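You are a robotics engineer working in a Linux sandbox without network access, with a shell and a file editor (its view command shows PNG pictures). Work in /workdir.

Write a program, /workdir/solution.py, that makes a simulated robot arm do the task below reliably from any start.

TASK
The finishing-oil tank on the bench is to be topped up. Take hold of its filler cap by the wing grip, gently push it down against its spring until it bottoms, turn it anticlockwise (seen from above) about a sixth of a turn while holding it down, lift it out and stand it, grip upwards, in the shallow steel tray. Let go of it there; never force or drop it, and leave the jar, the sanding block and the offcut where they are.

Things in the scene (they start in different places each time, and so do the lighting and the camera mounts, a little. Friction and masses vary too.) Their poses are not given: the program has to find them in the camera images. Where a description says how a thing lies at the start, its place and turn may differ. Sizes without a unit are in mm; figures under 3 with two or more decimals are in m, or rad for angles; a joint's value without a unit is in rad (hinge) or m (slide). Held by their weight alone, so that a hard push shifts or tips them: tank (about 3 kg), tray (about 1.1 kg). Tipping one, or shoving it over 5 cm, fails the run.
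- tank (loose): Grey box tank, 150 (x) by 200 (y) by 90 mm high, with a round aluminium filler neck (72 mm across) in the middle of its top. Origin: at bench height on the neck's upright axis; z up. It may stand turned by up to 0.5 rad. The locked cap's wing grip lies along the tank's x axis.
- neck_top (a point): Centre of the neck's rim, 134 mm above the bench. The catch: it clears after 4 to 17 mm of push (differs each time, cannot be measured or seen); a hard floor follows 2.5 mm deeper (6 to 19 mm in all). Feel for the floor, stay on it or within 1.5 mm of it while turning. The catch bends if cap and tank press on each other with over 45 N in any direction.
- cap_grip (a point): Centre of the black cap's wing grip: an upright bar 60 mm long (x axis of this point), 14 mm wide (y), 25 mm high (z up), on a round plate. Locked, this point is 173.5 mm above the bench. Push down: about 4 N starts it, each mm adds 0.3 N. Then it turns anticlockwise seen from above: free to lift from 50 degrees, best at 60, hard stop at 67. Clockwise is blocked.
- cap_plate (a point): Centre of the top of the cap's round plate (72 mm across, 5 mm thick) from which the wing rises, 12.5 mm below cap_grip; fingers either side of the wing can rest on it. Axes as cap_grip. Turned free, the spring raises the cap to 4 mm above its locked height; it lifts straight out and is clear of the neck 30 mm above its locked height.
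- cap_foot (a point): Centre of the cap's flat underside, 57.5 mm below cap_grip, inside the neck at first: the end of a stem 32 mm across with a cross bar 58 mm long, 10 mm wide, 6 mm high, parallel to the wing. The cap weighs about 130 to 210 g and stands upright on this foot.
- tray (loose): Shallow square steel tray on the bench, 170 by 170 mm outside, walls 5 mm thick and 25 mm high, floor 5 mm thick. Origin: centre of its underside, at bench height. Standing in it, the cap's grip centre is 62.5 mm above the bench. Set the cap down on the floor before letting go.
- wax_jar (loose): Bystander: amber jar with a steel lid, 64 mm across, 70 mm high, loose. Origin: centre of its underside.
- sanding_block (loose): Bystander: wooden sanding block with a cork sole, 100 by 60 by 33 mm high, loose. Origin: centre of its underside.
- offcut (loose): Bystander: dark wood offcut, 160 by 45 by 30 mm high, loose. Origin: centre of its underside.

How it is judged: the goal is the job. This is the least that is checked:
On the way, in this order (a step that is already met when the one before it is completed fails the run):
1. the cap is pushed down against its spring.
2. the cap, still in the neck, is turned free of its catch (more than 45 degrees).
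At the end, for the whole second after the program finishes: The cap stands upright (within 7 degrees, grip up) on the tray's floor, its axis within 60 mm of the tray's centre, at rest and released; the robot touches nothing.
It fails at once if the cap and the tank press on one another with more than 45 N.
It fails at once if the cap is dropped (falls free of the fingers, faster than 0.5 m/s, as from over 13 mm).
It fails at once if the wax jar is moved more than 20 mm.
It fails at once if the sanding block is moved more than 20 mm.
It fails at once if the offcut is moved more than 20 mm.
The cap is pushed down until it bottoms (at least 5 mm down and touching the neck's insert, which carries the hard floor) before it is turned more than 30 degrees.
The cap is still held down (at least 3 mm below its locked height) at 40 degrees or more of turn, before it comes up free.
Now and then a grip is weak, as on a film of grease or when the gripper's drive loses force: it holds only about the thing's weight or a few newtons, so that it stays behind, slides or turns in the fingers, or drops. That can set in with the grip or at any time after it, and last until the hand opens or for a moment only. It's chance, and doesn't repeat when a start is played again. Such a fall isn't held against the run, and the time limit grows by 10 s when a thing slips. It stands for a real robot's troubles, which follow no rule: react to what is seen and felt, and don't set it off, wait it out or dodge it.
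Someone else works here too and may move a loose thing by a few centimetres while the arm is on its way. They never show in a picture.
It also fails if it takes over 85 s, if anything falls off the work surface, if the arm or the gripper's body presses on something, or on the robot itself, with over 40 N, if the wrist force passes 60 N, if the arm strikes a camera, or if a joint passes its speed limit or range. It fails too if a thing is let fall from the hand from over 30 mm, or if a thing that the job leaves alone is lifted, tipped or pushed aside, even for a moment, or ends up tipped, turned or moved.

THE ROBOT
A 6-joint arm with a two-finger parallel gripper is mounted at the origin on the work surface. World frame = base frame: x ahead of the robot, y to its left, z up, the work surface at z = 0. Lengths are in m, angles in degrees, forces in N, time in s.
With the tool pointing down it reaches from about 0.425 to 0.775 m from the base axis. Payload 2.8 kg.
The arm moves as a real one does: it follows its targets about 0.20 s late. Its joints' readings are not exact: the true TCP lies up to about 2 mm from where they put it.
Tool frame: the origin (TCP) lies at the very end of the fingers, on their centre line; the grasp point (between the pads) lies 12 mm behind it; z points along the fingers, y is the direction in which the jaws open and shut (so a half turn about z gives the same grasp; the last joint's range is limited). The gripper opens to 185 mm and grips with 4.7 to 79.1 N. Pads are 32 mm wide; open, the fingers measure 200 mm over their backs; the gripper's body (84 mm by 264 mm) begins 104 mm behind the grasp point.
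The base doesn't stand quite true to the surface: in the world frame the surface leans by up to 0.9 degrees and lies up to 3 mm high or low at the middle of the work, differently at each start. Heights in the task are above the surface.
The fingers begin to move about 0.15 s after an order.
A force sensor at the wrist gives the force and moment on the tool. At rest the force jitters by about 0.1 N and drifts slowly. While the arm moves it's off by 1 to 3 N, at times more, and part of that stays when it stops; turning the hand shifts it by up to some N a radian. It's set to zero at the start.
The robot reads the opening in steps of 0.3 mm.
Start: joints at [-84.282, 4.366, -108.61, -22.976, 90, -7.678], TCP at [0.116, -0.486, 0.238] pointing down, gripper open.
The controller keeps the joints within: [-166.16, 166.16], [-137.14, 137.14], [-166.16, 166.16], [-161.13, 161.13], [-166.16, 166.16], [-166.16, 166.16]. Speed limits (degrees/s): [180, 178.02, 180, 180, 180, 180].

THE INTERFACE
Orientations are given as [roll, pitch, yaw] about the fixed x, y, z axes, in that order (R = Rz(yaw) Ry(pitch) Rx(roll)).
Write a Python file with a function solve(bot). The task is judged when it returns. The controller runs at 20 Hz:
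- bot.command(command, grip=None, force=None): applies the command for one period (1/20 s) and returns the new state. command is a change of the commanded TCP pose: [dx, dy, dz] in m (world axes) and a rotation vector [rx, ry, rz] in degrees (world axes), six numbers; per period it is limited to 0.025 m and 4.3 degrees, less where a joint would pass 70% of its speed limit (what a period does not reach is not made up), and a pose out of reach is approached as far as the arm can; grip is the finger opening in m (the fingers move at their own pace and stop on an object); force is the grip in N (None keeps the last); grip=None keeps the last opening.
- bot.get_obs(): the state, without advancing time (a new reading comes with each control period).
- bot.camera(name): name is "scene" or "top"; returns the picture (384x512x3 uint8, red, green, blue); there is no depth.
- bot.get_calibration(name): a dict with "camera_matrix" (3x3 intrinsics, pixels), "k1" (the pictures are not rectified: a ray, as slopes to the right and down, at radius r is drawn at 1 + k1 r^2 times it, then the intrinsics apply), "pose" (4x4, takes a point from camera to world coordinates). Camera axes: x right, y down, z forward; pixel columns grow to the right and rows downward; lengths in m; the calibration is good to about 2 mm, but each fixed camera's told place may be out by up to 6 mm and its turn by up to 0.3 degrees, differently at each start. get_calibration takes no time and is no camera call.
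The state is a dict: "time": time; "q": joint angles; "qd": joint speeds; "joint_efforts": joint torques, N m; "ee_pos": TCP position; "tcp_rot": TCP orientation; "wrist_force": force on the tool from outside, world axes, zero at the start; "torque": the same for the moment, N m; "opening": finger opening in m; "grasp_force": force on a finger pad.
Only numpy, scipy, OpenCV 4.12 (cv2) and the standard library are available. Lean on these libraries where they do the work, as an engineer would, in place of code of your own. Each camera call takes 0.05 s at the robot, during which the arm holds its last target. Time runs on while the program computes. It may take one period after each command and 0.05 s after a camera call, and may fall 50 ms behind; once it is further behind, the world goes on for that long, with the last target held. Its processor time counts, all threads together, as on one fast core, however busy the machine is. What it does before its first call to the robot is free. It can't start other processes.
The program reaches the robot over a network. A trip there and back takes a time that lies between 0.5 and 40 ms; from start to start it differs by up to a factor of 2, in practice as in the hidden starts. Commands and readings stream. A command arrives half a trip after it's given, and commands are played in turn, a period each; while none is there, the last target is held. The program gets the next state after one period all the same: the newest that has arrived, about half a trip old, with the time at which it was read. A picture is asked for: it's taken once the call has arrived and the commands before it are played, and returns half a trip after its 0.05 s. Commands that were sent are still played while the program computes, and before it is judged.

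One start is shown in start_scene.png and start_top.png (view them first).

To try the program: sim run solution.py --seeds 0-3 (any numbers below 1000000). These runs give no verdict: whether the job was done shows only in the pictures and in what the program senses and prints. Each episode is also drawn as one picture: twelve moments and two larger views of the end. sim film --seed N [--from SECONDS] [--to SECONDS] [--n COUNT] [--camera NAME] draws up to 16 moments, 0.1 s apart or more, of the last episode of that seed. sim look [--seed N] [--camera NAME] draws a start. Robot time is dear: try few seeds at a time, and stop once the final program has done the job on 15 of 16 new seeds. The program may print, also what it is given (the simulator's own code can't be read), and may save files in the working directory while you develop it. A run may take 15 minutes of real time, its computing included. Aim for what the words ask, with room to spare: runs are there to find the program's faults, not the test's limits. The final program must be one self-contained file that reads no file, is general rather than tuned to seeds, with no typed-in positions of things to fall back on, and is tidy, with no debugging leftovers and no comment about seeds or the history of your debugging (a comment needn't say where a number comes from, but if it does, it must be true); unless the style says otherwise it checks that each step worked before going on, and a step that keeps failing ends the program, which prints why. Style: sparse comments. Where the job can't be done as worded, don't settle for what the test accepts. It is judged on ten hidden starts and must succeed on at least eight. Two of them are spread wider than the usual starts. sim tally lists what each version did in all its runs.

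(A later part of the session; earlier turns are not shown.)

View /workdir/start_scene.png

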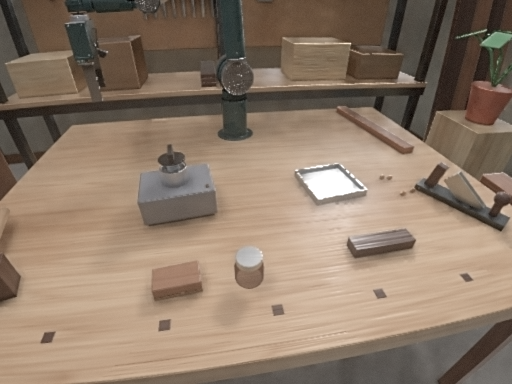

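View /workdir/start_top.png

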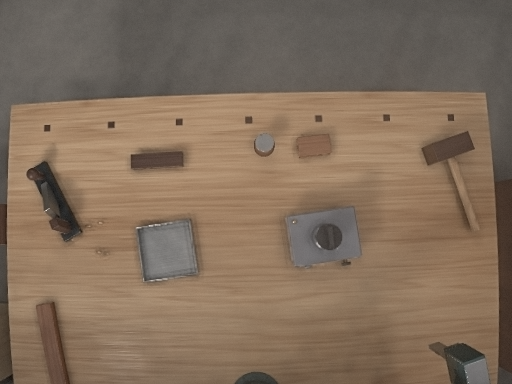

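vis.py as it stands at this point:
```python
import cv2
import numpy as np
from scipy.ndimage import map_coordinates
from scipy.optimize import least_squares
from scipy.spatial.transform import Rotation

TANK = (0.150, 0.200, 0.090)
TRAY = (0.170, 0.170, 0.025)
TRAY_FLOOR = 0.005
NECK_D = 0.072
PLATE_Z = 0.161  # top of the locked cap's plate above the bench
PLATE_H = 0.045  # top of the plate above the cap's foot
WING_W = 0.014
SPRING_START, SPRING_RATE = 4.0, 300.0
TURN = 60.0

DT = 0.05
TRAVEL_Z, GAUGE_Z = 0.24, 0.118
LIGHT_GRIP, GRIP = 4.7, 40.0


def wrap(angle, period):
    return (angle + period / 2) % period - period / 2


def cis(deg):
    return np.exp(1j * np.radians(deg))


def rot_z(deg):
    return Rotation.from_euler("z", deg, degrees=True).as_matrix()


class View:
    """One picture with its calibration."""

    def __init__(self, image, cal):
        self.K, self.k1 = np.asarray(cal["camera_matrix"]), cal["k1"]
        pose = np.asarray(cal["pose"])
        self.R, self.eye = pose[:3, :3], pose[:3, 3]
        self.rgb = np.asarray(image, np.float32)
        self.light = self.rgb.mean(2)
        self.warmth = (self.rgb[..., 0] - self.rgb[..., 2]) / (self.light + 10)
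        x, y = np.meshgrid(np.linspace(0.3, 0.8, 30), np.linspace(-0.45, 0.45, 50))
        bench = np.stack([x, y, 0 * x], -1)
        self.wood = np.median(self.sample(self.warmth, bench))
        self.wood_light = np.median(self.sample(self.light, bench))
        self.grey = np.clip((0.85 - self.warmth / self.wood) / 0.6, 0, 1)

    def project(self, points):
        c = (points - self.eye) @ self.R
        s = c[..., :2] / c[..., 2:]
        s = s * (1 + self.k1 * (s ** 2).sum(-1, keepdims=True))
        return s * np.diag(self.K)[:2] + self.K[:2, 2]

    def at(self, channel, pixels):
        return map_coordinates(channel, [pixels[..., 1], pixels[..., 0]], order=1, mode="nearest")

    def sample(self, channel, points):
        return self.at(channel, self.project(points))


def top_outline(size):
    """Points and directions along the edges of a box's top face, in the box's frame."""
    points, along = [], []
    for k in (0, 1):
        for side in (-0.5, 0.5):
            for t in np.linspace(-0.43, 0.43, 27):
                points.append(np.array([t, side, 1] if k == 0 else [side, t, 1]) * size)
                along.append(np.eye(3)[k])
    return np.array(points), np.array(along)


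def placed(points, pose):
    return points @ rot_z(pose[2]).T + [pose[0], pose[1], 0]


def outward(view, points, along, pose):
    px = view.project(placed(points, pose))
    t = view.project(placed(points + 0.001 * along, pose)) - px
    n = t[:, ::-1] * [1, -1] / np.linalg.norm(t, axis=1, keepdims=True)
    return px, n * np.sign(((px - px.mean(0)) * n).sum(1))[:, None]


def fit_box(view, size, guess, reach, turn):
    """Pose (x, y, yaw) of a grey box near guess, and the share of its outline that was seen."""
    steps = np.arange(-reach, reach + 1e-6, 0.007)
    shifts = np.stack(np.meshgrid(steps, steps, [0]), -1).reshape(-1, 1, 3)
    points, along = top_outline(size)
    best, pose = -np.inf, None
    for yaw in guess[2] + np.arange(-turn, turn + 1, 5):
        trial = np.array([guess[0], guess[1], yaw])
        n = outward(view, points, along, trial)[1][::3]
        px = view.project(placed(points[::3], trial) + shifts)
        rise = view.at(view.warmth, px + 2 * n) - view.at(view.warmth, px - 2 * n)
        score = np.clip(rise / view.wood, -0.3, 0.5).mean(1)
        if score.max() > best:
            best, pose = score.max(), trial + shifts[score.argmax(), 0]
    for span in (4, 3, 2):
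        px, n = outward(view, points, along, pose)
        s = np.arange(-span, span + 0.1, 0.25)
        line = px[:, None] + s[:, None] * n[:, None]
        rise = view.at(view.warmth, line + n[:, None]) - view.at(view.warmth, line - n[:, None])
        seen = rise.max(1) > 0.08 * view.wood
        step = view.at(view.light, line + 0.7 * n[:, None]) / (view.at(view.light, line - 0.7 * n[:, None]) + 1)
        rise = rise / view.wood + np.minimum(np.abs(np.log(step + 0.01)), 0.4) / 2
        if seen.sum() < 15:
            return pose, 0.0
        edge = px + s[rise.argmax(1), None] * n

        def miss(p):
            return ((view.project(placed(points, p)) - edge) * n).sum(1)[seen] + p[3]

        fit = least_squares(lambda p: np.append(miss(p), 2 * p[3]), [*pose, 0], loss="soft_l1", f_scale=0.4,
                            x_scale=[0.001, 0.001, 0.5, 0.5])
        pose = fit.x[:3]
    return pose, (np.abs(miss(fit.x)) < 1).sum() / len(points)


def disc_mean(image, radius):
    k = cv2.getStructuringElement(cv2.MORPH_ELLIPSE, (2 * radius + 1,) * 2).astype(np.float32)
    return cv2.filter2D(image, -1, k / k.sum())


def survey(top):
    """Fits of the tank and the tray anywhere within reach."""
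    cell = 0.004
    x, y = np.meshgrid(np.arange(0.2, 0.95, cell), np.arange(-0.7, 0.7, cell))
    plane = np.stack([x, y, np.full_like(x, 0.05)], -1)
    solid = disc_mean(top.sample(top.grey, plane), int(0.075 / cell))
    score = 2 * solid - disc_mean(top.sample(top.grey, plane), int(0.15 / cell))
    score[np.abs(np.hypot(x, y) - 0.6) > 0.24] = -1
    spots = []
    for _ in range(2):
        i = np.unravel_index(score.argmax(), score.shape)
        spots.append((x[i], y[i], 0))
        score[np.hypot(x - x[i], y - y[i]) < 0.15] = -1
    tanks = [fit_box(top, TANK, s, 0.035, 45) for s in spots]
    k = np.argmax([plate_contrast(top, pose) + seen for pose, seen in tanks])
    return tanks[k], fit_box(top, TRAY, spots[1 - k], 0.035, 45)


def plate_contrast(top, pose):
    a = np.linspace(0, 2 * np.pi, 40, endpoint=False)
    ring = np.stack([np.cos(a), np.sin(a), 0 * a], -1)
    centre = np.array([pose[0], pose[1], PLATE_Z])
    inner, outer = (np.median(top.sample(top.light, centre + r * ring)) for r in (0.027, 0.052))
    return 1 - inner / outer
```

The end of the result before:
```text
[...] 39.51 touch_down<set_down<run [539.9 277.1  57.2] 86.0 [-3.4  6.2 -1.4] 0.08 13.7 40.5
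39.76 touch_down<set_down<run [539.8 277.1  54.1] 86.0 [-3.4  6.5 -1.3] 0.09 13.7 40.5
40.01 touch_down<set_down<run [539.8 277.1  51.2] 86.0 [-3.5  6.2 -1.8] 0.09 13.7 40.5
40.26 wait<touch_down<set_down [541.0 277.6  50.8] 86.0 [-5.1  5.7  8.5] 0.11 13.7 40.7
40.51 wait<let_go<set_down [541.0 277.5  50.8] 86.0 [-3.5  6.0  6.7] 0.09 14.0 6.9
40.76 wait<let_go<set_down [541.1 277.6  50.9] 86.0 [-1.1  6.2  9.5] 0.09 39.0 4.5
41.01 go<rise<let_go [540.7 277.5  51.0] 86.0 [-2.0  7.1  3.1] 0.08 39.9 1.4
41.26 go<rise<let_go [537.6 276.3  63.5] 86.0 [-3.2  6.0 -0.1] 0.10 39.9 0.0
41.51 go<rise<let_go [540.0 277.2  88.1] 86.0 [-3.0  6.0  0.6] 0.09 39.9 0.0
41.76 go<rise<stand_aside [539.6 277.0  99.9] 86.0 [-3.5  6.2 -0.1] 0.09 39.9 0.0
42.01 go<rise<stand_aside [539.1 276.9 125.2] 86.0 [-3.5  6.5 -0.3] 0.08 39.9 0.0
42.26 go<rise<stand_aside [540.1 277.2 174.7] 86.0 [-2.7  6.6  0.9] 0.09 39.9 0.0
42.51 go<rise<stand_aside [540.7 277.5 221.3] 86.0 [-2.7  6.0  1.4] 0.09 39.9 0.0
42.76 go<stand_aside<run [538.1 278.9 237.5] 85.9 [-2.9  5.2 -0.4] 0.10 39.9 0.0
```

```bash
cd /workdir; cat > hook1.py <<'E'
def HOOK(s,names,c,grip,force):
    if not hasattr(s,'n'):
        s.n=0; s.at=int(np.random.default_rng().integers(22,55))
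    if 'set_down' in names:
        s.n+=1
        if s.n==s.at: print('HOOK drop',s.n,s.b.get_obs()['ee_pos'])
        if s.at<=s.n<s.at+4: grip=0.02
        if s.n==s.at+4: grip=0.0
    return c,grip,force
E
cat vis.py ctl.py harness.py hook1.py > dev.py; sim run dev.py --seeds 5-7 | grep -v DBG
```

```text
seed 5: ran (39.28 s, 0.33 s of it while the program computed)
  peaks (forces smoothed over 0.04 s; joint_speed as a share of its limit): {'wrist_N': 23.7, 'joint_speed': 0.38}
  printed:
    HOOK drop 39 [ 0.5606 -0.1081  0.2174]
    Giving up: no firm hold on the wing (15.9 mm, 0 N)
    log /workdir/logs/14813709193.pkl
seed 6: ran (38.87 s, 0.31 s of it while the program computed)
  peaks (forces smoothed over 0.04 s; joint_speed as a share of its limit): {'wrist_N': 21.96, 'joint_speed': 0.39}
  printed:
    HOOK drop 52 [ 0.5494 -0.1469  0.225 ]
    Giving up: no firm hold on the wing (16.5 mm, 0 N)
    log /workdir/logs/14809088076.pkl
seed 7: ran (35.14 s, 0.3 s of it while the program computed)
  peaks (forces smoothed over 0.04 s; joint_speed as a share of its limit): {'wrist_N': 20.5, 'joint_speed': 0.38}
  printed:
    HOOK drop 30 [ 0.4713 -0.0065  0.2206]
    Giving up: no firm hold on the wing (16.5 mm, 0 N)
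    log /workdir/logs/14798085620.pkl
seed 5 drawn, picture: /workdir/pics/film_23_5.png
seed 6 drawn, picture: /workdir/pics/film_23_6.png
seed 7 drawn, picture: /workdir/pics/film_23_7.png
3 run
```

```bash
cd /workdir; cat > endpics.py <<'E'
import pickle,sys,cv2,numpy as np
rows=[]
for f in sys.argv[1:]:
    P=pickle.load(open(f,'rb'))['pics']
    t=[p[2] for p in P if p[1]=='top'][-1]; s=[p[2] for p in P if p[1]=='scene'][-1]
    rows.append(cv2.resize(np.hstack([t[140:300,120:410],s[120:280,100:390]]),None,fx=2.7,fy=2.7,interpolation=cv2.INTER_CUBIC))
cv2.imwrite('pics/z.png',np.vstack(rows)[...,::-1])
E
python3 endpics.py logs/14813709193.pkl logs/14809088076.pkl logs/14798085620.pkl logs/14694217713.pkl
```

View /workdir/pics/z.png

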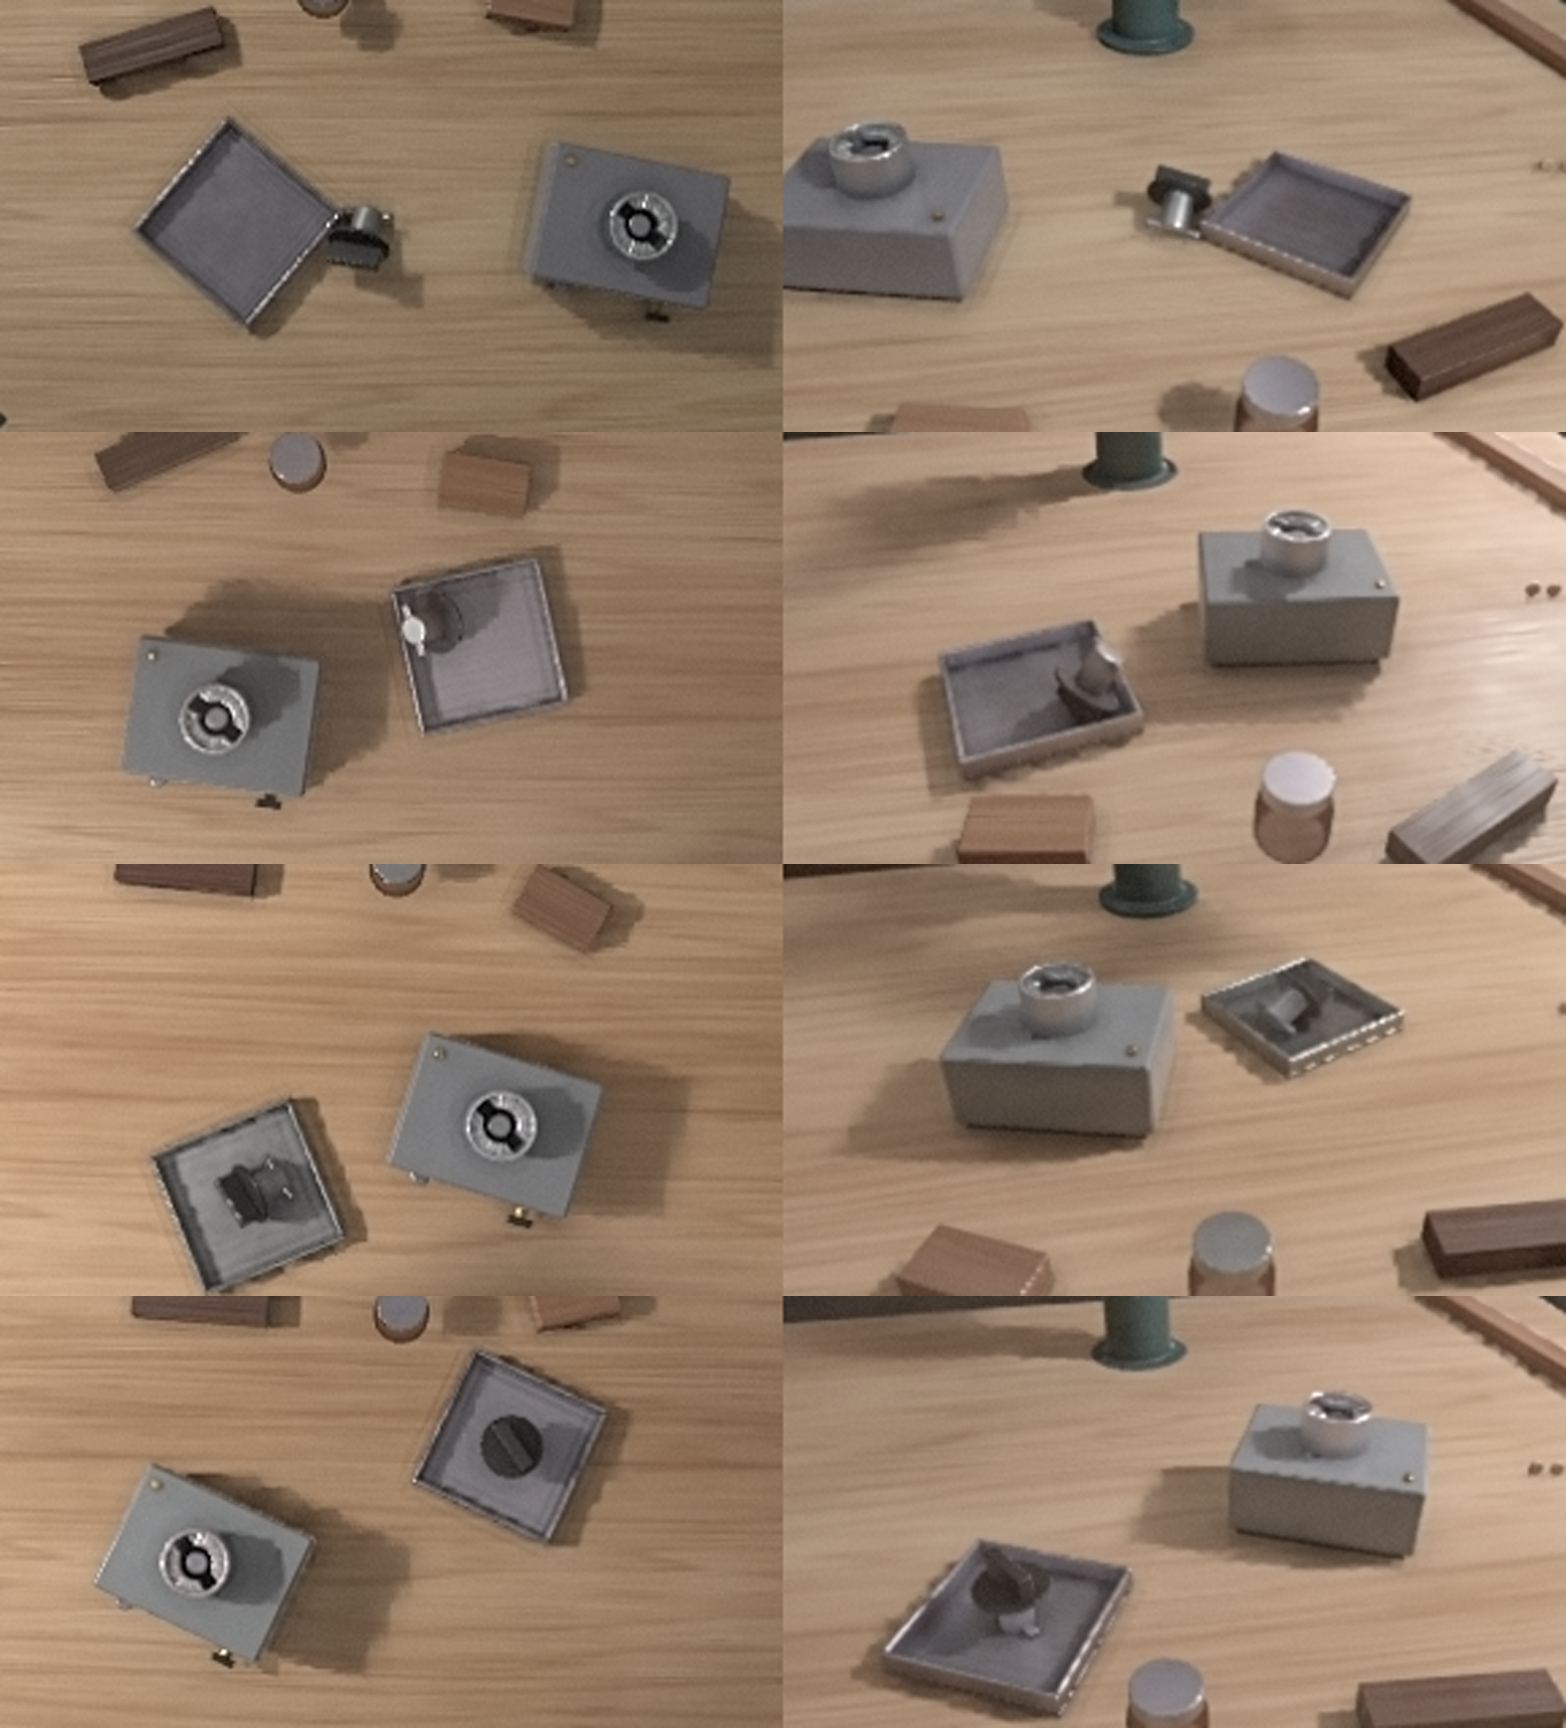

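```bash
cd /workdir; cat > cap.py <<'E'


def prism(outline, low, high):
    return np.array([[x, y, z] for z in (low, high) for x, y in outline])


CIRCLE = np.array([[cis(a).real, cis(a).imag] for a in range(0, 360, 15)])
SQUARE = np.array([[1, 1], [-1, 1], [-1, -1], [1, -1]])
# Cross bar, stem, plate and wing, about the centre of the plate's top.
CAP = [prism(SQUARE * [0.029, 0.005], -0.045, -0.039), prism(CIRCLE * 0.016, -0.045, -0.005),
       prism(CIRCLE * 0.036, -0.005, 0), prism(SQUARE * [0.030, 0.007], 0, 0.025)]


def attitude(heading, slope, roll):
    """The cap's axis rises by slope towards heading; with no roll the wing is level."""
    return Rotation.from_euler("ZYZ", [heading, 90 - slope, 90 + roll], degrees=True).as_matrix()


def height_at_rest(rotation):
    return -(np.vstack(CAP) @ rotation[2]).min()


def cap_outline(view, place, rotation, parts):
    """Visible outline pixels of the cap's parts, their normals, and which part black from background."""
    hulls, order = {}, parts[::-1] if (view.eye - place) @ rotation[:, 2] > 0 else parts
    for k in order:
        corners = cv2.convexHull(view.project(CAP[k] @ rotation.T + place).astype(np.float32))[:, 0]
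        sides = np.roll(corners, -1, 0) - corners
        lengths = np.hypot(*sides.T) + 1e-9
        normals = sides[:, ::-1] * [1, -1] / lengths[:, None]
        ends = np.cumsum(lengths)
        s = np.arange(1, ends[-1], 2.0)
        i = np.searchsorted(ends, s)
        px = corners[i] + sides[i] * (1 - (ends[i] - s) / lengths[i])[:, None]
        hulls[k] = px, normals[i], normals, (normals * corners).sum(1)
    out = []
    for rank, k in enumerate(order):
        px, n = hulls[k][:2]
        within = np.array([(px @ hulls[j][2].T - hulls[j][3]).max(1) < 0.3 for j in order])
        shown = ~within[:rank].any(0)
        out.append((px[shown], n[shown], (k >= 2) & ~within[rank + 1:].any(0)[shown]))
    return [np.concatenate(a) for a in zip(*out)]


def cap_match(view, place, rotation, shifts, parts=(0, 1, 2, 3)):
    """How well the picture's edges agree with the cap's outline, for each shift in pixels."""
    px, n, black = cap_outline(view, place, rotation, parts)
    px = px + shifts[:, None]
    rise = view.at(view.shade, px + n) - view.at(view.shade, px - n)
    agree = np.where(black, np.tanh(rise / 0.25), 0.5 * np.tanh(np.abs(rise) / 0.25) - 0.1)
    return agree.sum(1) / np.sqrt(len(n) * 80)


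def pixel_error(view, place, yaw):
    """The offset between where the locked cap was felt to be and where it is seen."""
    steps = np.arange(-8, 8.1, 0.5)
    shifts = np.stack(np.meshgrid(steps, steps), -1).reshape(-1, 2)
    return shifts[cap_match(view, place, attitude(yaw - 90, 90, 0), shifts, (2, 3)).argmax()]


def dark_spots(top, tank, tray):
    """The likeliest places for the black cap around the way from tank to tray."""
    cell, middle = 0.004, (tank[:2] + tray[:2]) / 2
    x, y = np.meshgrid(*(np.arange(-0.45, 0.45, cell) + m for m in middle))
    plane = np.stack([x, y, np.full_like(x, 0.05)], -1)
    shade = cv2.GaussianBlur(top.sample(top.shade, plane), None, 1)
    around = cv2.morphologyEx(shade, cv2.MORPH_CLOSE, np.ones((23, 23), np.uint8))
    score = disc_mean(np.minimum(around - shade, 0.8) * top.sample(top.grey, plane), 6)
    way = sum(np.hypot(x - p[0], y - p[1]) for p in (tank, tray))
    score[way > np.linalg.norm(tank[:2] - tray[:2]) + 0.36] = 0
    for _ in range(3):
        i = np.unravel_index(score.argmax(), score.shape)
        yield plane[i]
        score[np.hypot(x - x[i], y - y[i]) < 0.05] = 0


def find_cap(views, tank, tray, bench):
    """Best (score, place of the plate, heading, slope) among the ways the cap can come to rest."""
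    def inside(xy, pose, size):
        return (np.abs((xy - pose[:2]) @ rot_z(pose[2])[:2, :2]) < np.array(size[:2]) / 2).all()

    def rate(place, angles, reach, step):
        steps = np.arange(-reach, reach + 1e-6, step)
        places = place + np.stack(np.meshgrid(steps, steps, [0]), -1).reshape(-1, 3)
        rotation = attitude(*angles)
        score = sum(cap_match(v, place, rotation, v.project(places) - v.project(place)) for v in views)
        return score.max() / len(views), places[score.argmax()], angles

    def on_ray(spot, z):
        return spot + (views[0].eye - spot) * (z - spot[2]) / (views[0].eye[2] - spot[2])

    upright = [(h, 90, 0) for h in range(0, 180, 20)]
    fallen = [(h, slope, roll) for h in range(0, 360, 20)
              for slope, roll in ((LYING, -20), (LYING, 20), (WING_DOWN, 0))]
    found = [rate(np.array([*tank[:2], bench + PLATE_Z + lift]), a, 0.004, 0.004)
             for lift in (0.004, 0.014) for a in upright]
    for spot in dark_spots(views[0], tank, tray):
        high = on_ray(spot, TANK[2] + 0.04)[:2]
        ground = TANK[2] if inside(high, tank, TANK) else TRAY_FLOOR * inside(spot[:2], tray, TRAY)
        if np.linalg.norm(high - tank[:2]) > 0.04:
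            found += [rate(on_ray(spot, bench + ground + height_at_rest(attitude(*a))), a, 0.016, 0.004)
                      for a in upright + fallen]
    polished = []
    for best in sorted(found, key=lambda f: -f[0])[:6]:
        for size in (1, 1, 0.5):
            for change in np.vstack([np.eye(4), -np.eye(4)]) * size * [0.003, 8, 6, 12]:
                if best[2][1] == 90 and change[2:].any():
                    continue
                trial = rate(best[1] + [0, 0, change[0]], best[2] + change[1:], 0.002, 0.001)
                best = max(best, trial, key=lambda f: f[0])
        polished.append(best)
    return max(polished, key=lambda f: f[0])
E
sed -i 's/^TURN = 60.0/TURN = 60.0\nLYING, WING_DOWN = 26.0, -49.0  # slopes of the axis of a cap that has fallen over/; s/^        self.light = self.rgb.mean(2)/&\n        self.shade = np.log(self.light + 5)/; s/np.asarray(cal\["camera_matrix"\])/np.array(cal["camera_matrix"], float)/' vis.py
cat > t2.py <<'E'
import pickle,sys,time
exec(open('vis.py').read()+open('cap.py').read())
np.set_printoptions(precision=3,suppress=True,linewidth=200)
rows=[]
for f in sys.argv[1:]:
    d=pickle.load(open(f,'rb'));P=d['pics']
    tops=[p[2] for p in P if p[1]=='top']; sc=[p[2] for p in P if p[1]=='scene']
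    v0=[View(np.mean(tops[:2],0),d['cal']['top']),View(sc[0],d['cal']['scene'])]
    o=[l[4] for l in d['log'] if 'push_down' in l[0]][0]
    err=[pixel_error(v,o['ee_pos'],o['tcp_rot'][2]) for v in v0]
    k=-1
    vs=[View(np.mean(tops[-2:],0),d['cal']['top']),View(sc[-1],d['cal']['scene'])]
    for v,e in zip(vs,err): v.K[:2,2]+=e
    (tank,a),(tray,b)=survey(vs[0])
    t=time.process_time();r=find_cap(vs,tank,tray,o['ee_pos'][2]-PLATE_Z)
    print(f,err,'%.2f %.2f'%(a,b),tank[:2]-o['ee_pos'][:2],r,r[1][:2]-tray[:2],'%.2f'%(time.process_time()-t))
    row=[]
    for v in vs:
        im=cv2.resize(v.rgb[...,::-1].astype(np.uint8),None,fx=5,fy=5,interpolation=cv2.INTER_CUBIC)
        px=(cap_outline(v,r[1],attitude(*r[2]),(0,1,2,3))[0]+.5)*5-.5
        for q in px: cv2.circle(im,tuple(q.round().astype(int)),1,(0,0,255),-1)
        row.append(cv2.getRectSubPix(im,(260,260),tuple(px.mean(0))))
    rows.append(np.hstack(row))
while len(rows)%3: rows.append(0*rows[0])
cv2.imwrite('pics/z.png',np.vstack([np.hstack(rows[i:i+3]) for i in range(0,len(rows),3)]))
E
python3 t2.py logs/*.pkl
```

View /workdir/pics/z.png

```text
logs/14694217713.pkl [array([0. , 0.5]), array([ 0., -2.])] 0.85 0.93 [-0.     0.001] (np.float64(0.5380639861101539), array([ 0.62 , -0.161,  0.05 ]), array([128.,  90.,   0.])) [-0.003  0.002] 0.71
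logs/14696282244.pkl [array([ 1. , -0.5]), array([1. , 0.5])] 0.59 0.72 [-0.011  0.48 ] (np.float64(0.23504789910165338), array([ 0.508, -0.216,  0.018]), array([ 28., -55.,  12.])) [-0.012  0.026] 0.79
logs/14699725194.pkl [array([-1. , -1.5]), array([ 0. , -0.5])] 0.66 0.69 [-0.005 -0.357] (np.float64(0.2402039504561105), array([0.532, 0.253, 0.038]), array([108., -49.,   0.])) [0.012 0.04 ] 0.84
logs/14700837509.pkl [array([-4. ,  1.5]), array([1., 2.])] 0.89 0.85 [-0.001  0.   ] (np.float64(0.5179234356285187), array([0.526, 0.276, 0.055]), array([176.,  90.,   0.])) [-0.013 -0.001] 0.69
logs/14798085620.pkl [array([0.5, 0. ]), array([ 1., -1.])] 0.58 0.71 [-0.095  0.281] (np.float64(0.17931526585386737), array([ 0.496, -0.146,  0.03 ]), array([340., -46.,   0.])) [-0.004 -0.033] 0.84
logs/14809088076.pkl [array([1., 1.]), array([0., 0.])] 0.90 0.94 [-0.     0.002] (np.float64(0.32903564797700585), array([ 0.588, -0.094,  0.042]), array([316.,  29., -32.])) [0.038 0.053] 0.87
logs/14813709193.pkl [array([-1. ,  0.5]), array([-0.5, -0.5])] 0.82 0.77 [0.    0.009] (np.float64(0.4797738325636856), array([ 0.499, -0.008,  0.033]), array([160.,  29.,  20.])) [-0.028 -0.134] 0.65
```

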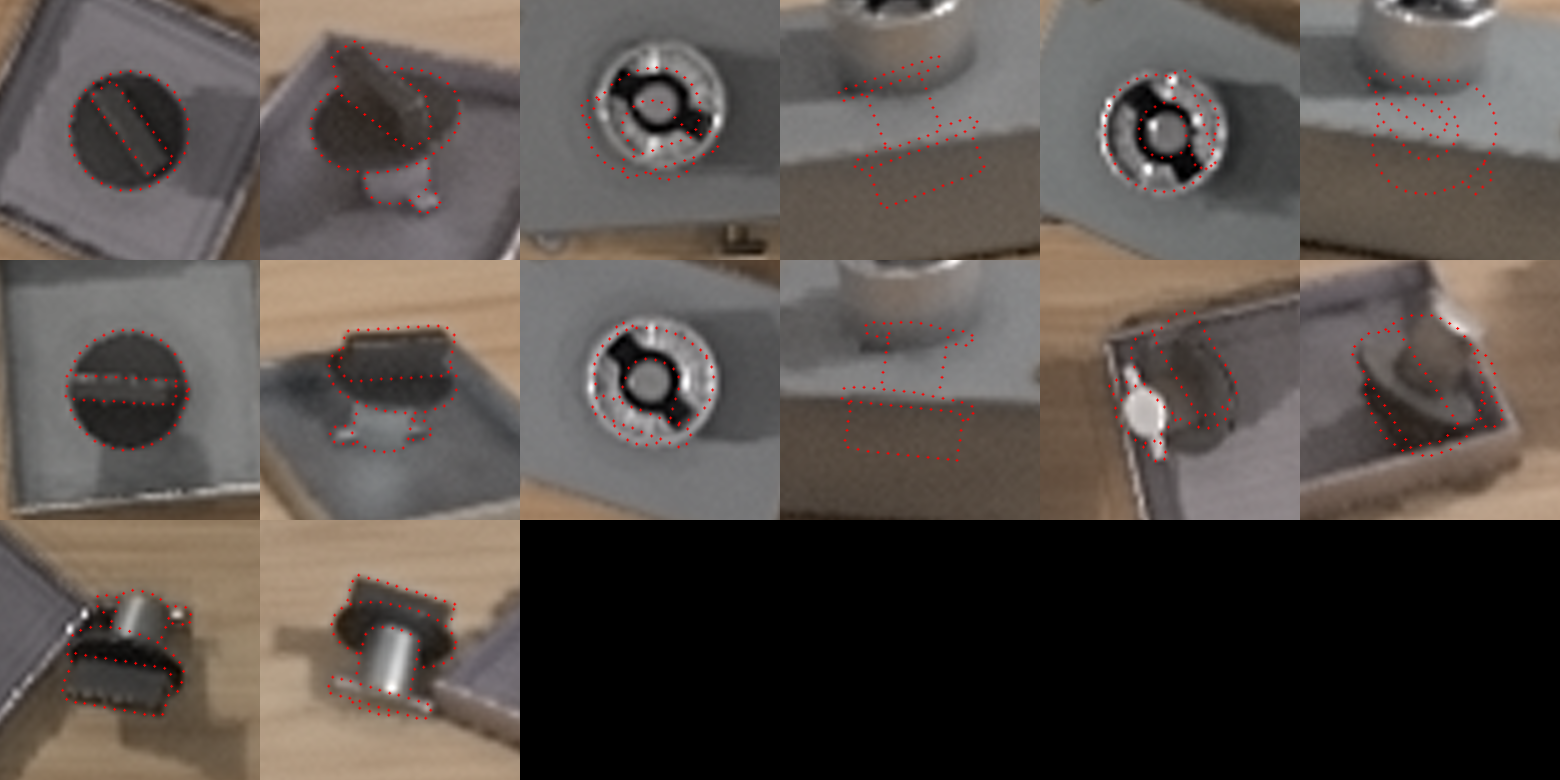

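```bash
cd /workdir; python3 - <<'E'
s=open('t2.py').read()
s=s.replace("(tank,a),(tray,b)=survey(vs[0])","(tank,a),(tray,b)=survey(v0[0]);(tank,a),(tray,b)=fit_box(vs[0],TANK,tank,.07,15),fit_box(vs[0],TRAY,tray,.07,15)")
open('t2.py','w').write(s)
s=open('cap.py').read()
s=s.replace("    for best in sorted(found, key=lambda f: -f[0])[:6]:\n","""    found.sort(key=lambda f: -f[0])
    for best in sum(([f for f in found if f[2][1] == slope][:3] for slope in (90, LYING, WING_DOWN)), []):
""").replace("    return max(polished","    print('DBG',[('%.2f'%p[0],*map(int,p[2])) for p in polished])\n    return max(polished")
open('cap.py','w').write(s)
E
python3 t2.py logs/*.pkl
```

View /workdir/pics/z.png

```text
DBG [('0.54', 128, 90, 0), ('0.54', 128, 90, 0), ('0.52', 120, 90, 0), ('0.35', 12, 41, -8), ('0.33', 8, 32, -4), ('0.32', 168, 32, 32), ('0.36', 192, -49, 18), ('0.34', 248, -49, 0), ('0.36', 192, -49, 18)]
logs/14694217713.pkl [array([0. , 0.5]), array([ 0., -2.])] 0.84 0.94 [-0.     0.001] (np.float64(0.537937852416426), array([ 0.62 , -0.162,  0.05 ]), array([128.,  90.,   0.])) [-0.003  0.002] 0.91
DBG [('0.50', 160, 90, 0), ('0.50', 144, 90, 0), ('0.49', 128, 90, 0), ('0.41', 172, 35, 20), ('0.42', 160, 38, 20), ('0.36', 328, 32, 14), ('0.36', 156, -46, 0), ('0.37', 144, -55, 24), ('0.37', 100, -52, 12)]
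logs/14696282244.pkl [array([ 1. , -0.5]), array([1. , 0.5])] 0.76 0.90 [-0.001  0.006] (np.float64(0.5018250261620721), array([0.495, 0.255, 0.047]), array([160.,  90.,   0.])) [-0.    -0.007] 0.76
DBG [('0.48', 152, 90, 0), ('0.48', 140, 90, 0), ('0.50', 120, 90, 0), ('0.35', 180, 26, 32), ('0.33', 144, 26, 20), ('0.32', 120, 32, 14), ('0.36', 160, -55, 12), ('0.35', 176, -49, -12), ('0.39', 300, -64, -12)]
logs/14699725194.pkl [array([-1. , -1.5]), array([ 0. , -0.5])] 0.69 0.92 [-0.001 -0.003] (np.float64(0.49670576733194205), array([ 0.52 , -0.15 ,  0.047]), array([120.,  90.,   0.])) [0.004 0.005] 0.84
DBG [('0.52', -4, 90, 0), ('0.52', 176, 90, 0), ('0.51', 0, 90, 0), ('0.35', 348, 35, 8), ('0.34', 328, 35, 8), ('0.32', 320, 26, -2), ('0.35', 60, -58, 24), ('0.34', 84, -55, 0), ('0.35', 28, -55, 0)]
logs/14700837509.pkl [array([-4. ,  1.5]), array([1., 2.])] 0.88 0.87 [-0.001  0.   ] (np.float64(0.5196317143687124), array([0.526, 0.276, 0.055]), array([-4., 90.,  0.])) [-0.013 -0.001] 0.93
DBG [('0.31', 24, 90, 0), ('0.31', 24, 90, 0), ('0.29', 0, 90, 0), ('0.39', 120, 32, 8), ('0.39', 120, 29, 4), ('0.35', 124, 20, 8), ('0.24', 40, -49, 12), ('0.24', 52, -49, 12), ('0.26', 272, -43, -18)]
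logs/14798085620.pkl [array([0.5, 0. ]), array([ 1., -1.])] 0.95 0.85 [0.001 0.004] (np.float64(0.391117566006482), array([0.41 , 0.132, 0.041]), array([120.,  29.,   4.])) [0.006 0.002] 0.92
DBG [('0.26', 4, 90, 0), ('0.27', 52, 90, 0), ('0.25', 16, 90, 0), ('0.29', 160, 23, -32), ('0.32', 320, 32, -38), ('0.33', 316, 29, -32), ('0.31', 300, -52, 12), ('0.32', 288, -43, 0), ('0.26', 320, -49, 12)]
logs/14809088076.pkl [array([1., 1.]), array([0., 0.])] 0.90 0.94 [-0.     0.002] (np.float64(0.32912458005742196), array([ 0.588, -0.094,  0.042]), array([316.,  29., -32.])) [0.038 0.053] 0.94
DBG [('0.41', 160, 90, 0), ('0.40', 148, 90, 0), ('0.39', 124, 90, 0), ('0.48', 160, 29, 20), ('0.47', 164, 20, 10), ('0.39', 348, 26, 32), ('0.36', 140, -49, 0), ('0.37', 184, -58, -24), ('0.36', 160, -49, 12)]
logs/14813709193.pkl [array([-1. ,  0.5]), array([-0.5, -0.5])] 0.81 0.77 [0.    0.009] (np.float64(0.47982755051904585), array([ 0.499, -0.008,  0.033]), array([160.,  29.,  20.])) [-0.028 -0.134] 0.90
```

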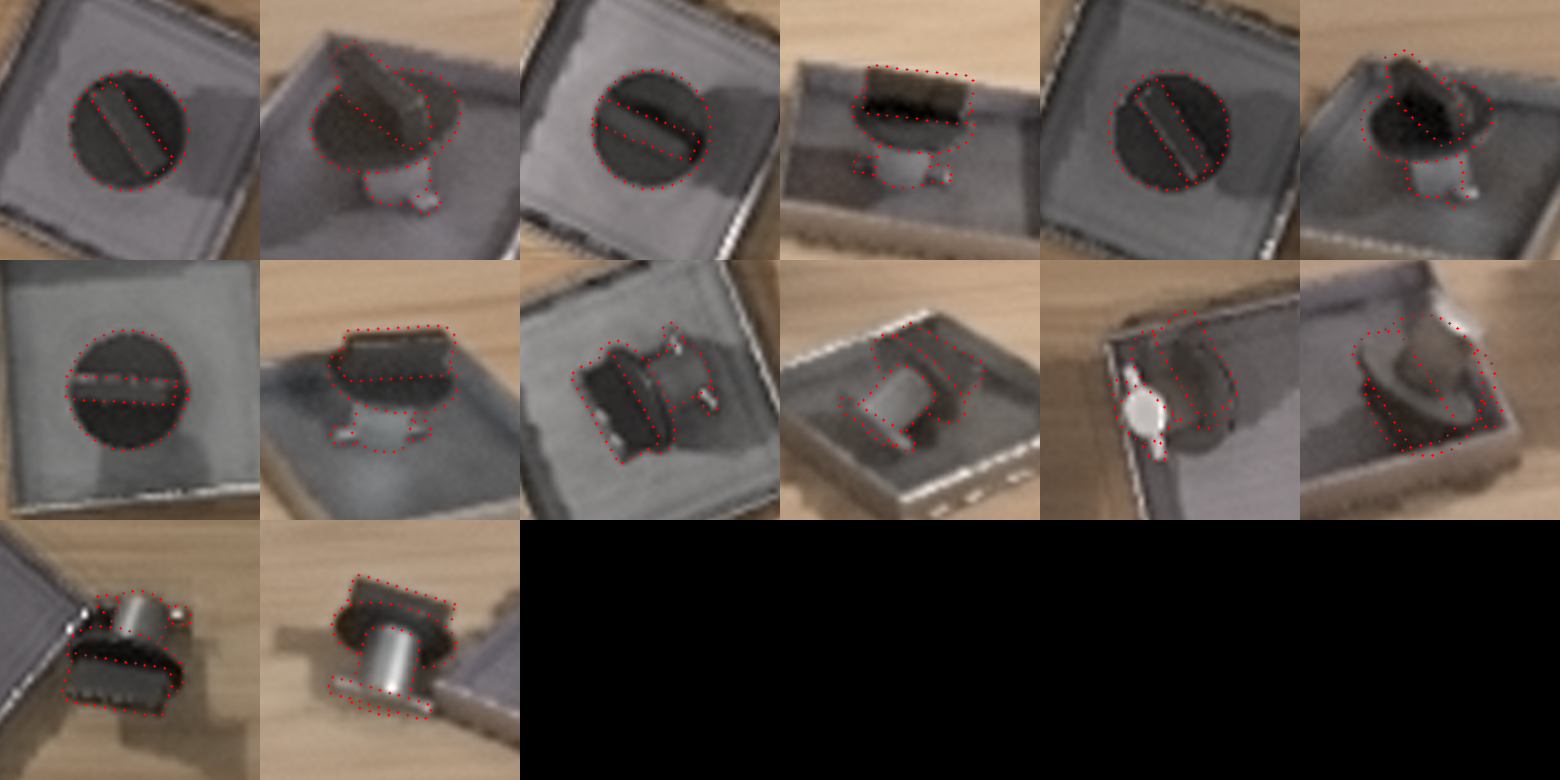

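```bash
cd /workdir; python3 - <<'E'
s=open('cap.py').read()
s=s.replace('''    """Visible outline pixels of the cap's parts, their normals, and which part black from background."""''','''    """The cap's visible outline: pixels, normals, and which of them are black and which outermost."""''')
s=s.replace("out.append((px[shown], n[shown], (k >= 2) & ~within[rank + 1:].any(0)[shown]))","out.append((px[shown], n[shown], np.full(shown.sum(), k >= 2), ~within[rank + 1:].any(0)[shown]))")
s=s.replace("px, n, black = cap","px, n, black, outer = cap")
s=s.replace('''    agree = np.where(black, np.tanh(rise / 0.25), 0.5 * np.tanh(np.abs(rise) / 0.25) - 0.1)
''','''    agree = np.where(black & outer, np.tanh(rise / 0.25), 0.7 * np.tanh(np.abs(rise) / 0.25) - 0.15)
    agree -= black * np.clip(2 * (view.at(view.shade, px - 1.5 * n) - view.black - 0.25), 0, 0.7)
''')
s=s.replace('''def pixel_error(view, place, yaw):
    """The offset between where the locked cap was felt to be and where it is seen."""''','''def learn_cap(view, place, yaw):
    """The pixel offset between the locked cap as felt and as seen, and its shade."""''')
s=s.replace('''    return shifts[cap_match(view, place, attitude(yaw - 90, 90, 0), shifts, (2, 3)).argmax()]
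''','''    rotation = attitude(yaw - 90, 90, 0)
    shift = shifts[cap_match(view, place, rotation, shifts, (2, 3)).argmax()]
    px, n = cap_outline(view, place, rotation, (2, 3))[:2]
    return shift, np.percentile(view.at(view.shade, px + shift - 1.5 * n), 70)
''').replace("a, 0.016, 0.004)","a, 0.020, 0.004)")
open('cap.py','w').write(s)
s=open('vis.py').read()
s=s.replace("def __init__(self, image, cal):","def __init__(self, image, cal, offset=(0, 0), black=np.inf):").replace('''        pose = np.asarray(cal["pose"])''','''        self.K[:2, 2] += offset
        self.black = black
        pose = np.asarray(cal["pose"])''')
open('vis.py','w').write(s)
s=open('t2.py').read()
s=s.replace("pixel_error","learn_cap").replace("v.K[:2,2]+=e","v.K[:2,2]+=e[0];v.black=e[1]").replace("print(f,err,","print(f,")
open('t2.py','w').write(s)
E
python3 t2.py logs/*.pkl
```

View /workdir/pics/z.png

```text
DBG [('0.58', 128, 90, 0), ('0.58', 128, 90, 0), ('0.55', 120, 90, 0), ('0.35', 160, 32, 14), ('0.34', 192, 20, -32), ('0.36', 4, 38, -20), ('0.39', 188, -52, 12), ('0.37', 248, -49, 0), ('0.37', 252, -49, 0)]
logs/14694217713.pkl 0.84 0.94 [-0.     0.001] (np.float64(0.5791822508925202), array([ 0.619, -0.162,  0.05 ]), array([128.,  90.,   0.])) [-0.004  0.002] 1.37
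DBG [('0.55', 156, 90, 0), ('0.55', 148, 90, 0), ('0.55', -20, 90, 0), ('0.44', 160, 38, 20), ('0.38', 320, 35, 20), ('0.43', 160, 35, 20), ('0.40', 152, -55, 0), ('0.41', 148, -49, -12), ('0.38', 120, -49, 18)]
logs/14696282244.pkl 0.76 0.90 [-0.001  0.006] (np.float64(0.5517541687390397), array([0.494, 0.254, 0.045]), array([148.,  90.,   0.])) [-0.001 -0.008] 1.12
DBG [('0.52', 140, 90, 0), ('0.51', 156, 90, 0), ('0.54', 124, 90, 0), ('0.38', 180, 20, 20), ('0.35', 148, 32, 20), ('0.38', 176, 35, 8), ('0.39', 180, -49, 0), ('0.39', 168, -52, -12), ('0.42', 304, -61, -6)]
logs/14699725194.pkl 0.69 0.92 [-0.001 -0.003] (np.float64(0.5369518987596662), array([ 0.519, -0.15 ,  0.047]), array([124.,  90.,   0.])) [0.003 0.005] 1.11
DBG [('0.56', -4, 90, 0), ('0.55', 176, 90, 0), ('0.54', 0, 90, 0), ('0.33', 332, 32, 14), ('0.35', 324, 41, 2), ('0.28', 208, 26, 32), ('0.31', 80, -52, 24), ('0.35', 20, -58, -12), ('0.33', 60, -58, 24)]
logs/14700837509.pkl 0.88 0.87 [-0.001  0.   ] (np.float64(0.5560894015197007), array([0.526, 0.276, 0.055]), array([-4., 90.,  0.])) [-0.013 -0.001] 1.12
DBG [('0.22', 16, 90, 0), ('0.21', 8, 90, 0), ('0.21', 176, 90, 0), ('0.42', 120, 32, 8), ('0.43', 120, 32, 4), ('0.38', 128, 20, 8), ('0.25', 160, -55, 0), ('0.29', 188, -49, 0), ('0.31', 180, -46, -18)]
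logs/14798085620.pkl 0.95 0.85 [0.001 0.004] (np.float64(0.4256802041166105), array([0.407, 0.131, 0.038]), array([120.,  32.,   4.])) [0.003 0.001] 1.12
DBG [('0.23', 16, 90, 0), ('0.21', 72, 90, 0), ('0.21', 120, 90, 0), ('0.38', 316, 32, -44), ('0.30', 156, 26, -20), ('0.37', 316, 32, -32), ('0.38', 292, -43, 6), ('0.37', 288, -43, 0), ('0.28', 320, -49, 12)]
logs/14809088076.pkl 0.90 0.94 [-0.     0.002] (np.float64(0.38027858924778346), array([ 0.576, -0.099,  0.03 ]), array([292., -43.,   6.])) [0.026 0.047] 1.12
DBG [('0.36', 144, 90, 0), ('0.36', 152, 90, 0), ('0.33', -8, 90, 0), ('0.54', 164, 20, 20), ('0.54', 164, 29, 10), ('0.52', 160, 32, 10), ('0.36', 140, -49, 0), ('0.36', 184, -49, -12), ('0.35', 160, -49, 12)]
logs/14813709193.pkl 0.81 0.75 [0.    0.011] (np.float64(0.539095646638739), array([ 0.497, -0.006,  0.028]), array([164.,  29.,  10.])) [-0.03  -0.134] 1.01
```

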